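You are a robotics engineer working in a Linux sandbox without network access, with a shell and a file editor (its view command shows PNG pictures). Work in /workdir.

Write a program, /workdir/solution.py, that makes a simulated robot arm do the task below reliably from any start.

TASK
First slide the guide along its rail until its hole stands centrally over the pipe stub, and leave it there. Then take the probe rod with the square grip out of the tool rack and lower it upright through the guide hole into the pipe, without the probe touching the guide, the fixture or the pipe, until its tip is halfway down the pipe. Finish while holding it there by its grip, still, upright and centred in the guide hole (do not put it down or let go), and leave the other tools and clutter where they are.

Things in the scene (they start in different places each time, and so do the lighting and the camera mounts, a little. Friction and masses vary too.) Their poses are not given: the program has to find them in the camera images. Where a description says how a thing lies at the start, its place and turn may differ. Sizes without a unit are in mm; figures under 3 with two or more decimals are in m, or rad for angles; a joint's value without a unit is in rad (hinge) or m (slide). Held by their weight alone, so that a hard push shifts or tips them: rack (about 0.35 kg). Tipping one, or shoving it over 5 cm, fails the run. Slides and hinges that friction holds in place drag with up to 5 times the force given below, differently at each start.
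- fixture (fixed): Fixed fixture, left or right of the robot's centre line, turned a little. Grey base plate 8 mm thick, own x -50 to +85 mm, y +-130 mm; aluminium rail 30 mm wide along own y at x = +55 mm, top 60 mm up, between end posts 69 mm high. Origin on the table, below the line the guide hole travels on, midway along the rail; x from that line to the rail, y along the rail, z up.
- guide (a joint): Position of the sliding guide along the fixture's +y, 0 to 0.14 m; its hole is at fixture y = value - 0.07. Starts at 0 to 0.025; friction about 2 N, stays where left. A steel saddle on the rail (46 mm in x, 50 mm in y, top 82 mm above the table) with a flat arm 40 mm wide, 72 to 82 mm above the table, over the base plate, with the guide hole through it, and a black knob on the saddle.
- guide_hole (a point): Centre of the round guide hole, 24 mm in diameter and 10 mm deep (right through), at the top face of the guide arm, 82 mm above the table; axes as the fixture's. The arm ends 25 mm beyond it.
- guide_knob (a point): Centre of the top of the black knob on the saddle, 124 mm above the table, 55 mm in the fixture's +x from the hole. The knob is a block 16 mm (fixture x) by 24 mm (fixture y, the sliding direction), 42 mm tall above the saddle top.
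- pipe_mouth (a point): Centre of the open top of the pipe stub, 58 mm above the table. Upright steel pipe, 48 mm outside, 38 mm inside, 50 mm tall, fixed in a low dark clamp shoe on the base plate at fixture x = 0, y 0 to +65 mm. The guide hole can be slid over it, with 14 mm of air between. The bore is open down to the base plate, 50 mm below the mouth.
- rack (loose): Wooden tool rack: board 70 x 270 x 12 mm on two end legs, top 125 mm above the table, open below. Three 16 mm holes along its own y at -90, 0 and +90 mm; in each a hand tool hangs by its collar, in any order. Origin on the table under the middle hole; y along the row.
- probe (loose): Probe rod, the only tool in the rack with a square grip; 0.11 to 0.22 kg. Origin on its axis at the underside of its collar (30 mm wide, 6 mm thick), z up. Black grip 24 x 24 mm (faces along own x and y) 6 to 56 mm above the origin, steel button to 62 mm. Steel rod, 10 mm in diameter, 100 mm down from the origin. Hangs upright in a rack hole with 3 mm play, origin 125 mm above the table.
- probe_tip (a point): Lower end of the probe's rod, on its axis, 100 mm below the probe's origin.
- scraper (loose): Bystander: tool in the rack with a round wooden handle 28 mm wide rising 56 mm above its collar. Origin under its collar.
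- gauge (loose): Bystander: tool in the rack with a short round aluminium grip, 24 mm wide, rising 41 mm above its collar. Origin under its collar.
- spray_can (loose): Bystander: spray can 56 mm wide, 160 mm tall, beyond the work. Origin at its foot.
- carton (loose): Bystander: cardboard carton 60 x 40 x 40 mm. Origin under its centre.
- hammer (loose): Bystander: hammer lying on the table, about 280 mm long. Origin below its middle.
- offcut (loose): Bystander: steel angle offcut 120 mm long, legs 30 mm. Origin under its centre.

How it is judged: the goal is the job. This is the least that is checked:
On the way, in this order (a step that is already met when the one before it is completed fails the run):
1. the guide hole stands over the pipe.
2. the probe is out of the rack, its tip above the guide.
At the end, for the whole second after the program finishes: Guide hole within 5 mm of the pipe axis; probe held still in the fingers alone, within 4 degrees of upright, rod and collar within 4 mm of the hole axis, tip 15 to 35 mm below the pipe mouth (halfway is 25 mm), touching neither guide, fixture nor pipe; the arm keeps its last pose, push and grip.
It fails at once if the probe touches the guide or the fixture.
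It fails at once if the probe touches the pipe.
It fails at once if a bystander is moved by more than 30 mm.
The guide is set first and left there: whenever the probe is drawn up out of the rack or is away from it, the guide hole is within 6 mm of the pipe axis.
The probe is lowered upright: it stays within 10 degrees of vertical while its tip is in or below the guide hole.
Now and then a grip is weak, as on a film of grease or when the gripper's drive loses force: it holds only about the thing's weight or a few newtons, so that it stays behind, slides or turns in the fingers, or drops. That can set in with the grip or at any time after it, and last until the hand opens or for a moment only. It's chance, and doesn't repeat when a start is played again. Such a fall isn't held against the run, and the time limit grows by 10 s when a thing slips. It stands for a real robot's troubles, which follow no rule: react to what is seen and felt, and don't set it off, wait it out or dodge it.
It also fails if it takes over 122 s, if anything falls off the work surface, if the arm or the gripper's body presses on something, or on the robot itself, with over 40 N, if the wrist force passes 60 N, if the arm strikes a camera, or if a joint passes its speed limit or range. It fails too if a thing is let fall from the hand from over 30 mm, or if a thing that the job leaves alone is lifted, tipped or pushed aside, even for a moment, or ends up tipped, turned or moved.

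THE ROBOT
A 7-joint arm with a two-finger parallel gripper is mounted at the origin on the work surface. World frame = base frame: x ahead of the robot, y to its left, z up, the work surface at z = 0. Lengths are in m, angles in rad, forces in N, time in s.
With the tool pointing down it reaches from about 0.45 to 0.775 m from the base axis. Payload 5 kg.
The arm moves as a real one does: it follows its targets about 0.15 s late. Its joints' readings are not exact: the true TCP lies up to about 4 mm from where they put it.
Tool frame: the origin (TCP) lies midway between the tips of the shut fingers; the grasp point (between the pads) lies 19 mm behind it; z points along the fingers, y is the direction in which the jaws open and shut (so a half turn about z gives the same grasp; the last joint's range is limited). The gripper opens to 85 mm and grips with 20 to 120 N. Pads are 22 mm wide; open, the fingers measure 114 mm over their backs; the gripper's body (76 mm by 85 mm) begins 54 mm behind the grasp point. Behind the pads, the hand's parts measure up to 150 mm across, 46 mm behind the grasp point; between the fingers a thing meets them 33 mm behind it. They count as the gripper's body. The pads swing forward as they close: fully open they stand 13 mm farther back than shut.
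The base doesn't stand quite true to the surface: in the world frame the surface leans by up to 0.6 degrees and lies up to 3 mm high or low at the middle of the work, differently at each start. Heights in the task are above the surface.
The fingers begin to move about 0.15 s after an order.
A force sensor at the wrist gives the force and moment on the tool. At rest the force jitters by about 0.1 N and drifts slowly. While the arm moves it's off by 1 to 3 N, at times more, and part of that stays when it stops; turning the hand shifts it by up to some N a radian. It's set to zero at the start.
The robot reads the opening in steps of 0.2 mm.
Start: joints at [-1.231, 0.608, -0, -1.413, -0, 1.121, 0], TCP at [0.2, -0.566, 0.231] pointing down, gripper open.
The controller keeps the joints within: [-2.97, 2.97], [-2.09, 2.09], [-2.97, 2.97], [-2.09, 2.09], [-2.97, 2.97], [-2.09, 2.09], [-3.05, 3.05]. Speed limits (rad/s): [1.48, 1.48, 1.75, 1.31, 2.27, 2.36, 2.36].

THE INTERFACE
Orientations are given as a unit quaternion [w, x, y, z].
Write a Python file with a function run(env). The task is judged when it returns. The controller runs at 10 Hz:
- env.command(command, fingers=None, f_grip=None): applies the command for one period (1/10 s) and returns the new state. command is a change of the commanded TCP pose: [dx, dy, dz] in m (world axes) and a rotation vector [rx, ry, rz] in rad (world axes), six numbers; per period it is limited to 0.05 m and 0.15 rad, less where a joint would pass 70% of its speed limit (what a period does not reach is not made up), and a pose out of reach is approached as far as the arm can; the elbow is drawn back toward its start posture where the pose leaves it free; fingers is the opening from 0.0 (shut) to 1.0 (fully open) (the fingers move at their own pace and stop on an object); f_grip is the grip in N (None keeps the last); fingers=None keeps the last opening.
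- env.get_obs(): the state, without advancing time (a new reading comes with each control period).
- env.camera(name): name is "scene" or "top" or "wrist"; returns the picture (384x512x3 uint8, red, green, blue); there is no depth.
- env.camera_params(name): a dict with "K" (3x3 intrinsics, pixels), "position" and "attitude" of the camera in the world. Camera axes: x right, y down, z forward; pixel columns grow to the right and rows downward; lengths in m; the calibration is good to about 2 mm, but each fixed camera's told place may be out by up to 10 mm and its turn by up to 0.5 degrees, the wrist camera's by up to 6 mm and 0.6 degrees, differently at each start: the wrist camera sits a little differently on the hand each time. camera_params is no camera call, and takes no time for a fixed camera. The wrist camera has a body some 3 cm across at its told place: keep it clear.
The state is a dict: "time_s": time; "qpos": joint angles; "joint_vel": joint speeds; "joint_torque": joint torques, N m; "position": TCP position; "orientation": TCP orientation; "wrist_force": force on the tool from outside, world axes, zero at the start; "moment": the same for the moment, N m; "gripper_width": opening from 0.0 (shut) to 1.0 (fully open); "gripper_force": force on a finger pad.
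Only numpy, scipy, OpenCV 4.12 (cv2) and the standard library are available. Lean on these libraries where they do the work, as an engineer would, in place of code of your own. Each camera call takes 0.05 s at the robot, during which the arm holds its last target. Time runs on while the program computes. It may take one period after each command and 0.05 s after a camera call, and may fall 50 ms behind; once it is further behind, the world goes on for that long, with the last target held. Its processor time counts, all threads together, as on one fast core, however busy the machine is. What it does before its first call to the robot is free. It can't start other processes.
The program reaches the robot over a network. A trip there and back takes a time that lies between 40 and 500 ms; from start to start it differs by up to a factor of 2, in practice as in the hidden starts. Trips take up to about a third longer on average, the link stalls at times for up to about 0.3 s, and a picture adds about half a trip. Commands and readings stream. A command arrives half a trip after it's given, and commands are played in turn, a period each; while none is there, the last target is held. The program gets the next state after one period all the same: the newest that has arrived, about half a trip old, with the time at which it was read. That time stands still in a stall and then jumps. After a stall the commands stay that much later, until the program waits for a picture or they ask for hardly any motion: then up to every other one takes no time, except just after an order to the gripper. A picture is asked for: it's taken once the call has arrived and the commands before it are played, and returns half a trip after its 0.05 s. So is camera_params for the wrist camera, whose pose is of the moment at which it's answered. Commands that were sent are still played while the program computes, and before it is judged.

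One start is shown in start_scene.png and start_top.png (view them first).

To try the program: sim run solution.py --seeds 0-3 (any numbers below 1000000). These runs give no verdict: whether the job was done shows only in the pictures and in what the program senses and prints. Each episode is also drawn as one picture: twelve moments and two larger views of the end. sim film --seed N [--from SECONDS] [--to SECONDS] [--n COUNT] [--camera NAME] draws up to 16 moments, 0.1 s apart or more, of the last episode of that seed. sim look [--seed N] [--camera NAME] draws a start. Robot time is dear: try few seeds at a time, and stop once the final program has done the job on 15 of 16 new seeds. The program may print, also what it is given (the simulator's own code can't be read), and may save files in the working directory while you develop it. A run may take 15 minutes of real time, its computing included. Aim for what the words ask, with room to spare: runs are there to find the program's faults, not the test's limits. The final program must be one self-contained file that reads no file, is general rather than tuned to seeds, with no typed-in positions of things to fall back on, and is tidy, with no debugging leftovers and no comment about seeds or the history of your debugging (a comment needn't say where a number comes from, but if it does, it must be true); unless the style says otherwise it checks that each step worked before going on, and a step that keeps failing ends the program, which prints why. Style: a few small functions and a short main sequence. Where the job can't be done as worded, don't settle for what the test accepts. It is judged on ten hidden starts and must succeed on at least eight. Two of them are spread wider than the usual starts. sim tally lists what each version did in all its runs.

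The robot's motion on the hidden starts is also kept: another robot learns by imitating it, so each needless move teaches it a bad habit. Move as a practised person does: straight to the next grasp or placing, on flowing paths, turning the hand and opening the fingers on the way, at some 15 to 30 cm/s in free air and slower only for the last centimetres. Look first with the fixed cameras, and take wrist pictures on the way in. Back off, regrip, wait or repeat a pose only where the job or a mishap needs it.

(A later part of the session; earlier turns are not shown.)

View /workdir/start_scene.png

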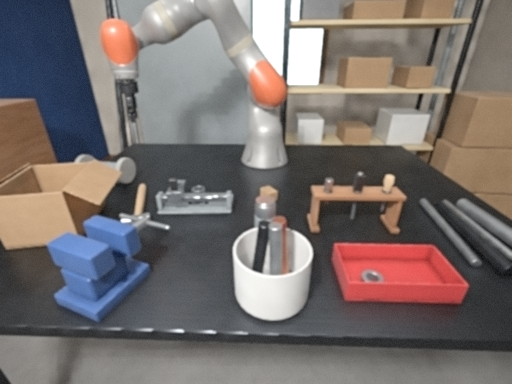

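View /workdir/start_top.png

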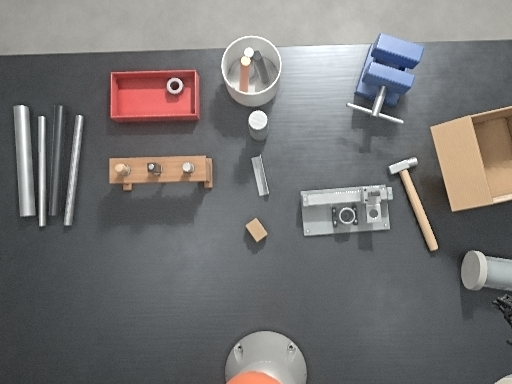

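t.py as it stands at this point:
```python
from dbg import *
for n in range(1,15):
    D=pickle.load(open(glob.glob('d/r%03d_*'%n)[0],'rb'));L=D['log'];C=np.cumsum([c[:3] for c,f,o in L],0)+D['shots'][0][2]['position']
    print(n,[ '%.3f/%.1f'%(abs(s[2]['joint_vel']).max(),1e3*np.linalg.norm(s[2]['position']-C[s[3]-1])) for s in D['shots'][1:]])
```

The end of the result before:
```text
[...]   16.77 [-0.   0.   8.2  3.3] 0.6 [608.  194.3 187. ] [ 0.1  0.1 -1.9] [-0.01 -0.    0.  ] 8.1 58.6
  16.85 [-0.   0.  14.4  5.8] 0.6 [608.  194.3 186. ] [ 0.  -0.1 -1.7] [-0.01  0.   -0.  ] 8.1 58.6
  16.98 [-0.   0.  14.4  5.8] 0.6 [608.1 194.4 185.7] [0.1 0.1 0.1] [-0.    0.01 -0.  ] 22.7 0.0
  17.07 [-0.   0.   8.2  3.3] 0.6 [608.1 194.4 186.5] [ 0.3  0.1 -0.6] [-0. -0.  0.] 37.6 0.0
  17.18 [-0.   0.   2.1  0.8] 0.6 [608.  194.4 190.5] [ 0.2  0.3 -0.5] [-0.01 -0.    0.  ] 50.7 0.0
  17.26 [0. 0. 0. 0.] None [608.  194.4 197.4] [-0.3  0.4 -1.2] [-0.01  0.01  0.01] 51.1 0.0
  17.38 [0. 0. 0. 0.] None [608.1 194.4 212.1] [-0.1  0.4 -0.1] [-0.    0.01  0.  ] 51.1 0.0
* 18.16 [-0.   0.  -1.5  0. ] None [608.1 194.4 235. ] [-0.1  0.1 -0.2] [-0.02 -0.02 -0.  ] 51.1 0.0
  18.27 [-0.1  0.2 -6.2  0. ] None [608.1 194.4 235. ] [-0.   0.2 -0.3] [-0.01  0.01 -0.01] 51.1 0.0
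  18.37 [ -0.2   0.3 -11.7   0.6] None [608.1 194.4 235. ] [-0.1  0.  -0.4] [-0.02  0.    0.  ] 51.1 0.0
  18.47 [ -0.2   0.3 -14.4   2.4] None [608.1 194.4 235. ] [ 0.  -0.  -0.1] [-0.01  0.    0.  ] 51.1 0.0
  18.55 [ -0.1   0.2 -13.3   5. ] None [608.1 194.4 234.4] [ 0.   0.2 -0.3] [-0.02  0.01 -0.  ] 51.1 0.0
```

```bash
cd /workdir; sim run solution.py --seeds 200-203 | grep -v "printed\|drawn"; sim run solution.py --seeds 204-207 | grep -v "printed\|drawn"
```

```text
seed 200: ran (25.04 s, 0.65 s of it while the program computed)
  peaks (forces smoothed over 0.04 s; joint_speed as a share of its limit): {'wrist_N': 18.39, 'joint_speed': 0.44}
    Done. As seen: hole 1.5 mm off the pipe, rod 0.4 mm off centre, tip 25.3 mm down the pipe, tilt 0.2 degrees, slip 1.4 mm.
seed 201: ran (22.82 s, 0.76 s of it while the program computed)
  peaks (forces smoothed over 0.04 s; joint_speed as a share of its limit): {'wrist_N': 23.87, 'joint_speed': 0.37}
    Done. As seen: hole 0.4 mm off the pipe, rod 0.5 mm off centre, tip 24.9 mm down the pipe, tilt 0.5 degrees, slip 2.2 mm.
seed 202: ran (22.62 s, 0.63 s of it while the program computed)
  peaks (forces smoothed over 0.04 s; joint_speed as a share of its limit): {'wrist_N': 15.96, 'joint_speed': 0.45}
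    Done. As seen: hole 0.9 mm off the pipe, rod 0.4 mm off centre, tip 24.5 mm down the pipe, tilt 0.4 degrees, slip 1.8 mm.
seed 203: ran (24.22 s, 0.6 s of it while the program computed)
  peaks (forces smoothed over 0.04 s; joint_speed as a share of its limit): {'wrist_N': 14.61, 'joint_speed': 0.45}
    Done. As seen: hole 0.7 mm off the pipe, rod 0.2 mm off centre, tip 25.7 mm down the pipe, tilt 0.1 degrees, slip 1.3 mm.
4 run
seed 204: ran (24.42 s, 0.59 s of it while the program computed)
  peaks (forces smoothed over 0.04 s; joint_speed as a share of its limit): {'wrist_N': 12.58, 'joint_speed': 0.45}
    Done. As seen: hole 0.5 mm off the pipe, rod 0.7 mm off centre, tip 25.2 mm down the pipe, tilt 0.5 degrees, slip 2.8 mm.
seed 205: ran (29.08 s, 0.68 s of it while the program computed)
  peaks (forces smoothed over 0.04 s; joint_speed as a share of its limit): {'wrist_N': 10.47, 'joint_speed': 0.55}
    The probe slipped from the fingers.
    Done. As seen: hole 0.7 mm off the pipe, rod 0.6 mm off centre, tip 24.7 mm down the pipe, tilt 0.3 degrees, slip 1.6 mm.
seed 206: ran (22.85 s, 0.53 s of it while the program computed)
  peaks (forces smoothed over 0.04 s; joint_speed as a share of its limit): {'wrist_N': 16.01, 'joint_speed': 0.41}
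    Done. As seen: hole 0.5 mm off the pipe, rod 0.3 mm off centre, tip 25.2 mm down the pipe, tilt 0.2 degrees, slip 2.4 mm.
seed 207: ran (24.72 s, 0.71 s of it while the program computed)
  peaks (forces smoothed over 0.04 s; joint_speed as a share of its limit): {'wrist_N': 10.71, 'joint_speed': 0.49}
    Done. As seen: hole 0.7 mm off the pipe, rod 0.5 mm off centre, tip 25.4 mm down the pipe, tilt 0.4 degrees, slip -0.2 mm.
4 run
```

```bash
cd /workdir; f=$(sim film --seed 205 --from 14 --to 21.5 --n 16 --camera wrist | grep -o '/workdir[^ ]*png'); cp $f m.png; sim run solution.py --seeds 208-211 | grep -v "printed\|drawn"; sim run solution.py --seeds 212-215 | grep -v "printed\|drawn"
```

View /workdir/m.png

```text
seed 208: ran (23.4 s, 0.78 s of it while the program computed)
  peaks (forces smoothed over 0.04 s; joint_speed as a share of its limit): {'wrist_N': 13.21, 'joint_speed': 0.58}
    Done. As seen: hole 1.1 mm off the pipe, rod 0.3 mm off centre, tip 24.1 mm down the pipe, tilt 0.4 degrees, slip 3.9 mm.
seed 209: ran (22.57 s, 0.74 s of it while the program computed)
  peaks (forces smoothed over 0.04 s; joint_speed as a share of its limit): {'wrist_N': 13.96, 'joint_speed': 0.31}
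    Done. As seen: hole 0.7 mm off the pipe, rod 0.1 mm off centre, tip 24.3 mm down the pipe, tilt 0.5 degrees, slip -0.5 mm.
seed 210: ran (21.02 s, 0.74 s of it while the program computed)
  peaks (forces smoothed over 0.04 s; joint_speed as a share of its limit): {'wrist_N': 10.8, 'joint_speed': 0.45}
    Done. As seen: hole 1.6 mm off the pipe, rod 0.6 mm off centre, tip 25.6 mm down the pipe, tilt 0.3 degrees, slip 0.6 mm.
seed 211: ran (23.84 s, 0.78 s of it while the program computed)
  peaks (forces smoothed over 0.04 s; joint_speed as a share of its limit): {'wrist_N': 10.52, 'joint_speed': 0.47}
    Done. As seen: hole 1.1 mm off the pipe, rod 0.5 mm off centre, tip 25.2 mm down the pipe, tilt 0.5 degrees, slip 2.7 mm.
4 run
seed 212: ran (22.3 s, 0.78 s of it while the program computed)
  peaks (forces smoothed over 0.04 s; joint_speed as a share of its limit): {'wrist_N': 14.42, 'joint_speed': 0.32}
    Done. As seen: hole 0.4 mm off the pipe, rod 1.1 mm off centre, tip 24.9 mm down the pipe, tilt 0.3 degrees, slip 2.0 mm.
seed 213: ran (22.32 s, 0.74 s of it while the program computed)
  peaks (forces smoothed over 0.04 s; joint_speed as a share of its limit): {'wrist_N': 7.49, 'joint_speed': 0.29}
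    Done. As seen: hole 1.1 mm off the pipe, rod 0.3 mm off centre, tip 24.8 mm down the pipe, tilt 0.1 degrees, slip 1.0 mm.
seed 214: ran (31.42 s, 0.7 s of it while the program computed)
  peaks (forces smoothed over 0.04 s; joint_speed as a share of its limit): {'wrist_N': 19.66, 'joint_speed': 0.49}
    The probe slipped from the fingers.
    Done. As seen: hole 1.2 mm off the pipe, rod 0.7 mm off centre, tip 24.3 mm down the pipe, tilt 0.5 degrees, slip 0.8 mm.
seed 215: ran (23.84 s, 0.76 s of it while the program computed)
  peaks (forces smoothed over 0.04 s; joint_speed as a share of its limit): {'wrist_N': 11.74, 'joint_speed': 0.57}
    Done. As seen: hole 0.7 mm off the pipe, rod 1.3 mm off centre, tip 25.3 mm down the pipe, tilt 0.7 degrees, slip 3.7 mm.
4 run
```

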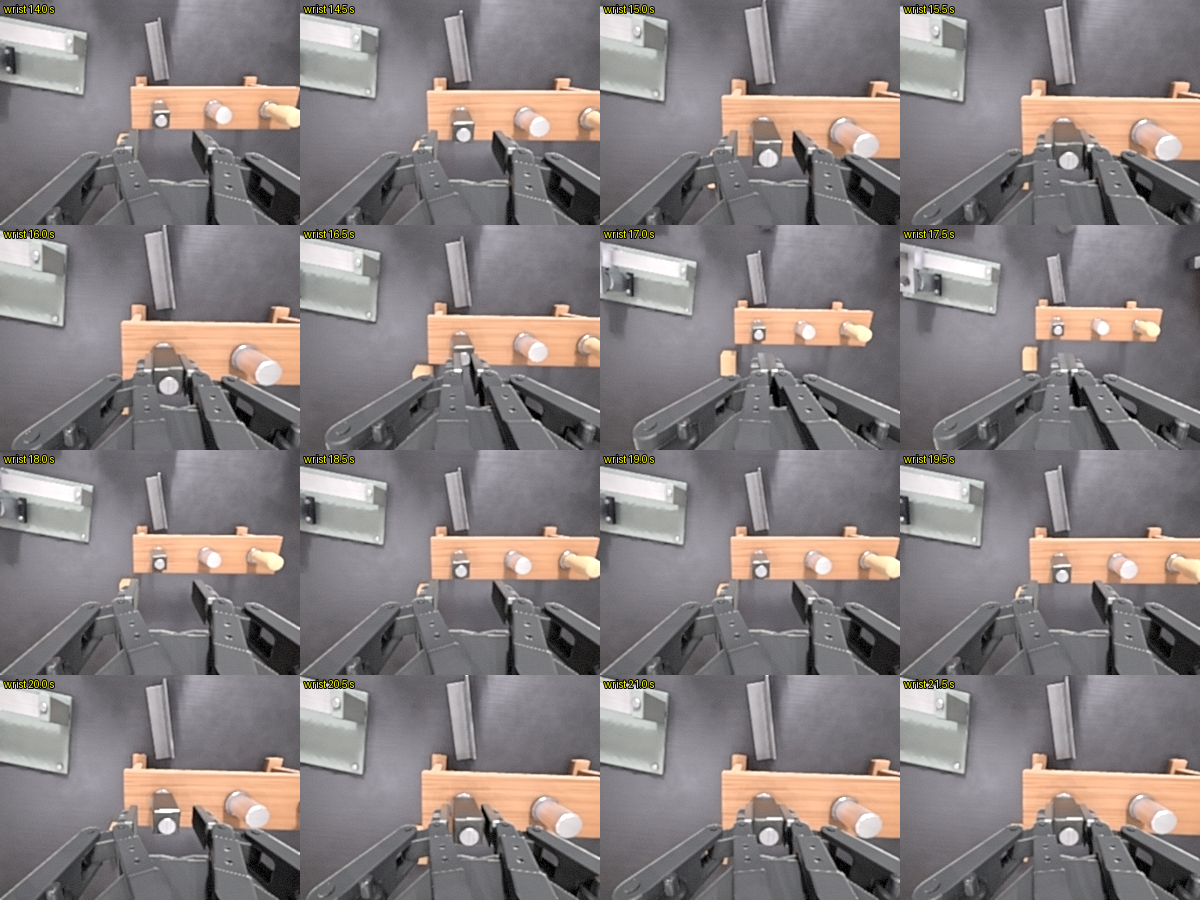

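```bash
cd /workdir; cat > t.py <<'E'
import cv2,glob,numpy as np,subprocess,os
W=[];Df=[]
for s in range(200,216):
    f=[f for f in sorted(glob.glob(f'pics/film_*_{s}.png'),key=os.path.getmtime) if cv2.imread(f).shape[0]>1000][0];im=cv2.imread(f)
    W.append(cv2.resize(im[675+130:675+370,200:440],(360,360),interpolation=cv2.INTER_CUBIC))
    end=cv2.resize(im[675:,600:],(512,384),interpolation=cv2.INTER_AREA)
    st=cv2.imread(subprocess.check_output(['sim','look','--seed',str(s),'--camera','top']).split()[-1].decode())
    a,b=[cv2.cvtColor(x,cv2.COLOR_BGR2GRAY) for x in(st,end)];Df.append(np.dstack([b,b,a])[70:300,50:470])
cv2.imwrite('m.png',np.vstack([np.hstack(W[k:k+4]) for k in range(0,16,4)]));cv2.imwrite('m2.png',np.vstack([np.hstack(Df[k:k+4]) for k in range(0,16,4)]))
E
python3 t.py; f=$(sim film --seed 214 --from 15 --to 22.5 --n 16 --camera wrist | grep -o '/workdir[^ ]*png'); cp $f m3.png; sim tally | tail -8
```

View /workdir/m.png

View /workdir/m2.png

View /workdir/m3.png

```text
version 5, dev.py: 6 runs, on seeds 3-4,6-9; peak wrist force 15 N, highest fall 0 mm, largest shift of a thing to be left alone 0 mm
version 6, dev_slid.py: 1 runs, on seeds 10; peak wrist force 13 N, highest fall 0 mm, largest shift of a thing to be left alone 0 mm
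version 7, dev_swung.py: 1 runs, on seeds 11; peak wrist force 12 N, highest fall 0 mm, largest shift of a thing to be left alone 0 mm
version 8, dev_behind.py: 1 runs, on seeds 12; peak wrist force 9 N, highest fall 0 mm, largest shift of a thing to be left alone 0 mm
version 9, dev_button.py: 1 runs, on seeds 13; peak wrist force 25 N, highest fall 0 mm, largest shift of a thing to be left alone 0 mm
version 10, dev_button.py: 1 runs, on seeds 14; peak wrist force 11 N, highest fall 62 mm, largest shift of a thing to be left alone 0 mm
version 11, dev_button.py: 1 runs, on seeds 14; peak wrist force 10 N, highest fall 1 mm, largest shift of a thing to be left alone 0 mm
version 12, solution.py as it stands: 16 runs, on seeds 200-215; peak wrist force 24 N, highest fall 0 mm, largest shift of a thing to be left alone 0 mm
```

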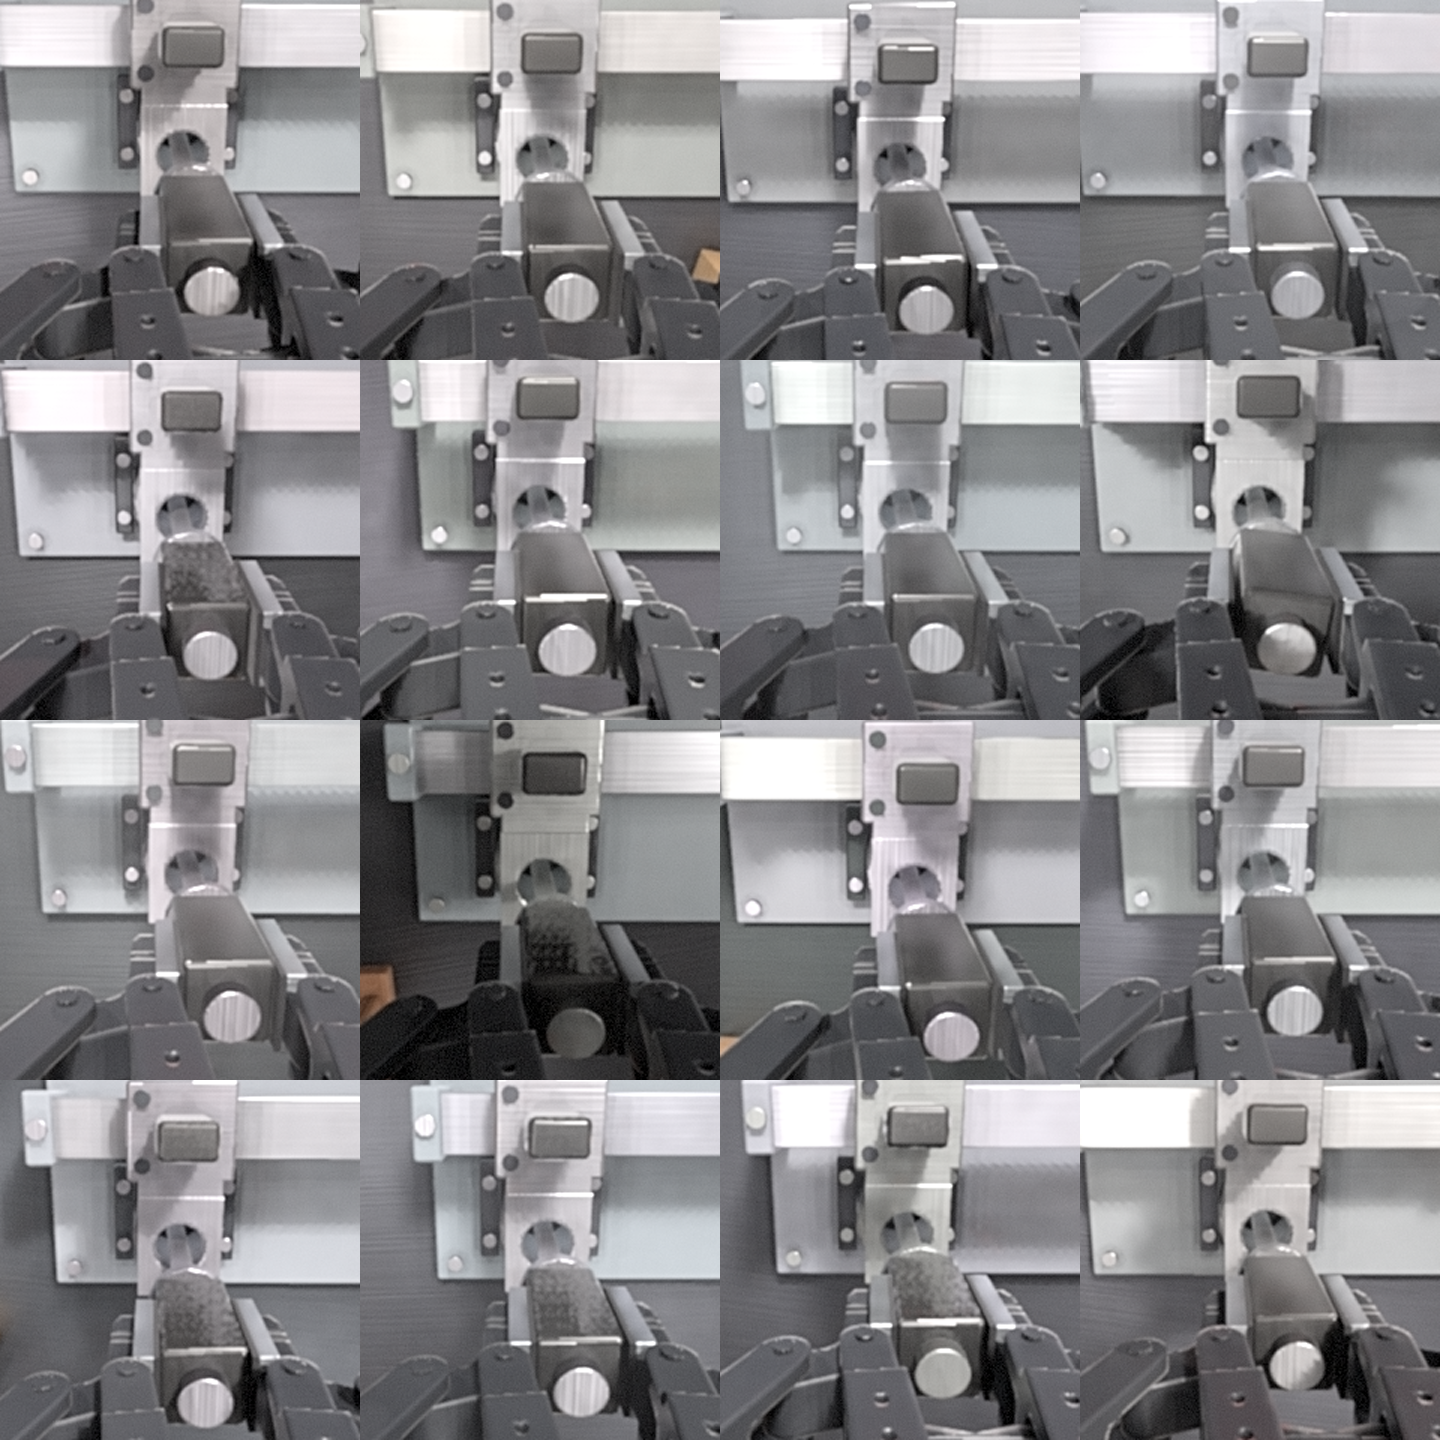

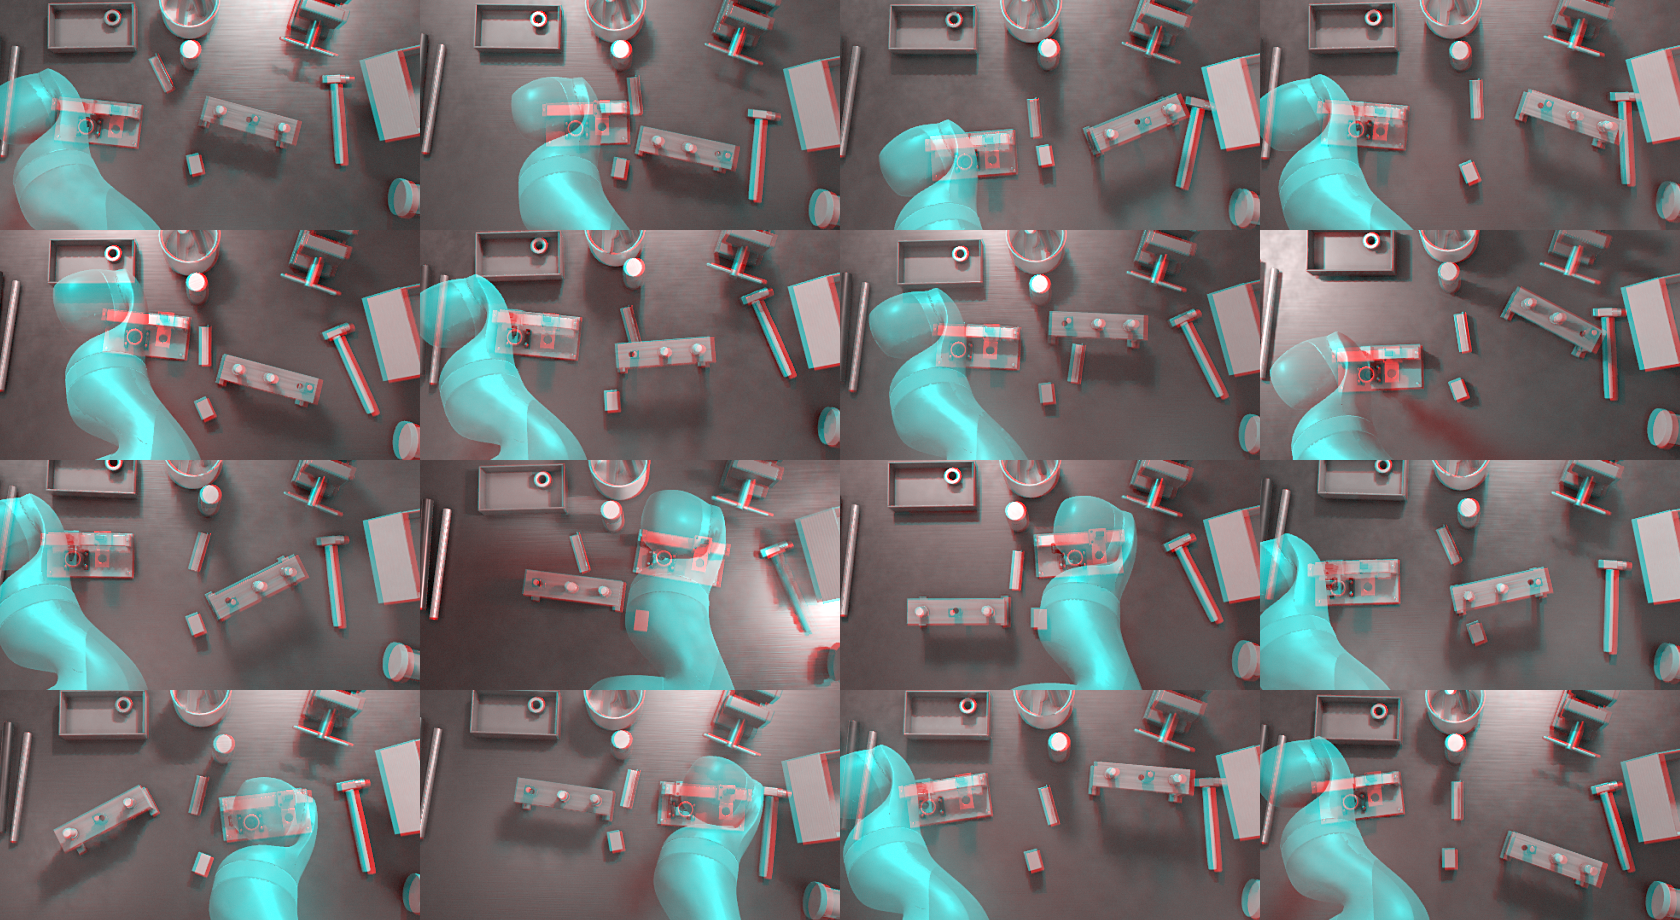

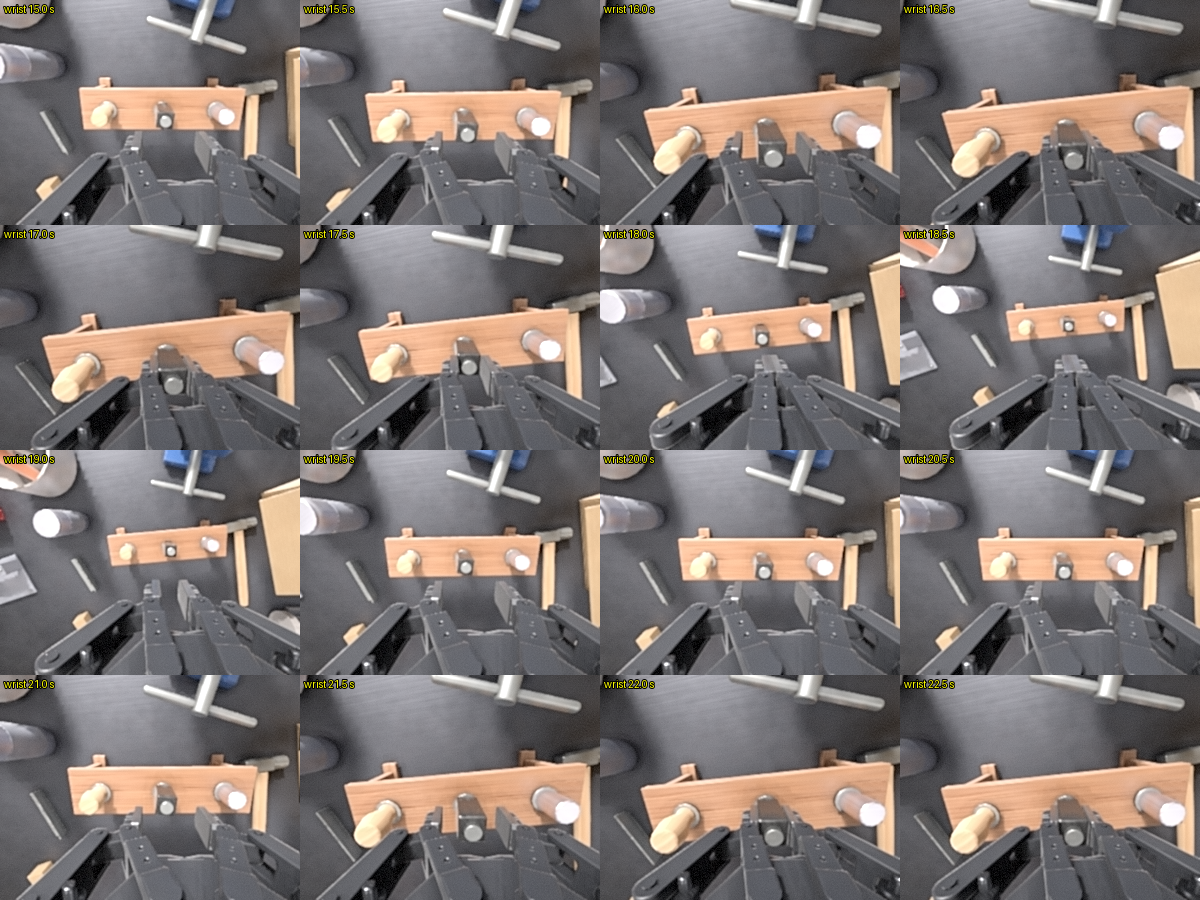

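```bash
cd /workdir; f=$(sim film --seed 207 --from 14 --to 18 --n 9 --camera wrist | grep -o '/workdir[^ ]*png'); python3 -c "
import cv2;im=cv2.imread('$f');print(im.shape);cv2.imwrite('m.png',cv2.resize(im,None,fx=1.5,fy=1.5,interpolation=cv2.INTER_CUBIC))"
```

View /workdir/m.png

```text
(900, 1200, 3)
```

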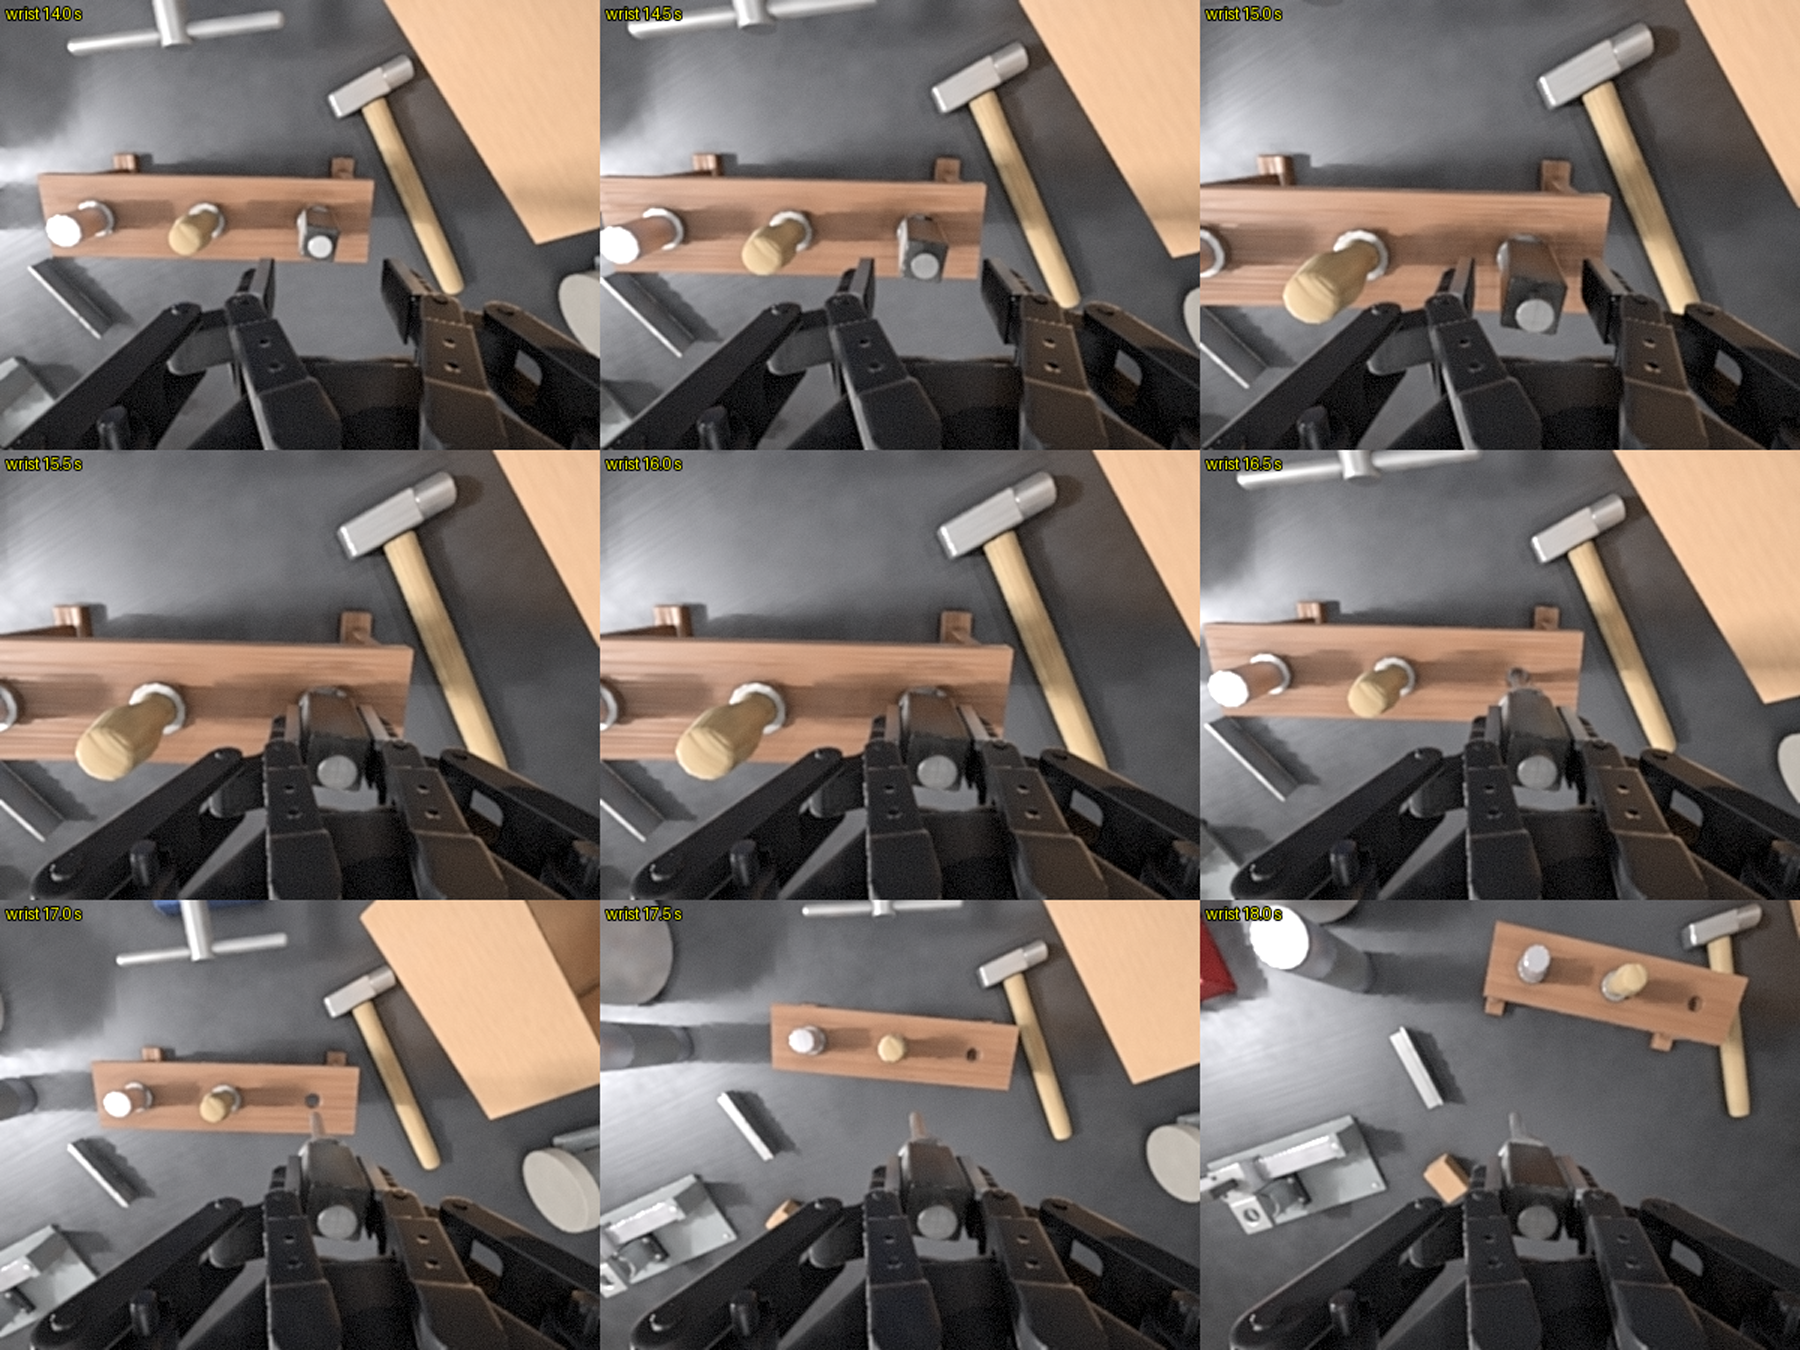

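```bash
cd /workdir; grep -n -i "seed\|dbg\|pickle\|open(" solution.py; grep -n "print(" solution.py; mkdir -p dev && mv d top *.sh m*.png $(ls *.py | grep -v '^solution.py$') dev/; rm -rf __pycache__; ls; sim tally
```

```text
541:        print("The guide is not yet over the pipe.")
583:            print(f"Done. As seen: hole {abs(fixture[GUIDE_Y] - fixture[PIPE_Y]) / MM:.1f} mm off the pipe, "
617:            print("The probe slipped from the fingers.")
621:        print("Stopped:", why)
dev
pics
solution.py
start_scene.png
start_top.png
version 1, e0.py: 1 runs, on seeds 1; peak wrist force 2 N, highest fall 0 mm, largest shift of a thing to be left alone 0 mm
version 2, e1.py: 2 runs, on seeds 1-2; peak wrist force 3 N, highest fall 0 mm, largest shift of a thing to be left alone 0 mm
version 3, dev.py: 1 runs, on seeds 1; peak wrist force 10 N, highest fall 0 mm, largest shift of a thing to be left alone 0 mm
version 4, dev.py: 4 runs, on seeds 2-5; peak wrist force 19 N, highest fall 0 mm, largest shift of a thing to be left alone 0 mm
version 5, dev.py: 6 runs, on seeds 3-4,6-9; peak wrist force 15 N, highest fall 0 mm, largest shift of a thing to be left alone 0 mm
version 6, dev_slid.py: 1 runs, on seeds 10; peak wrist force 13 N, highest fall 0 mm, largest shift of a thing to be left alone 0 mm
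version 7, dev_swung.py: 1 runs, on seeds 11; peak wrist force 12 N, highest fall 0 mm, largest shift of a thing to be left alone 0 mm
version 8, dev_behind.py: 1 runs, on seeds 12; peak wrist force 9 N, highest fall 0 mm, largest shift of a thing to be left alone 0 mm
version 9, dev_button.py: 1 runs, on seeds 13; peak wrist force 25 N, highest fall 0 mm, largest shift of a thing to be left alone 0 mm
version 10, dev_button.py: 1 runs, on seeds 14; peak wrist force 11 N, highest fall 62 mm, largest shift of a thing to be left alone 0 mm
version 11, dev_button.py: 1 runs, on seeds 14; peak wrist force 10 N, highest fall 1 mm, largest shift of a thing to be left alone 0 mm
version 12, solution.py as it stands: 16 runs, on seeds 200-215; peak wrist force 24 N, highest fall 0 mm, largest shift of a thing to be left alone 0 mm
```

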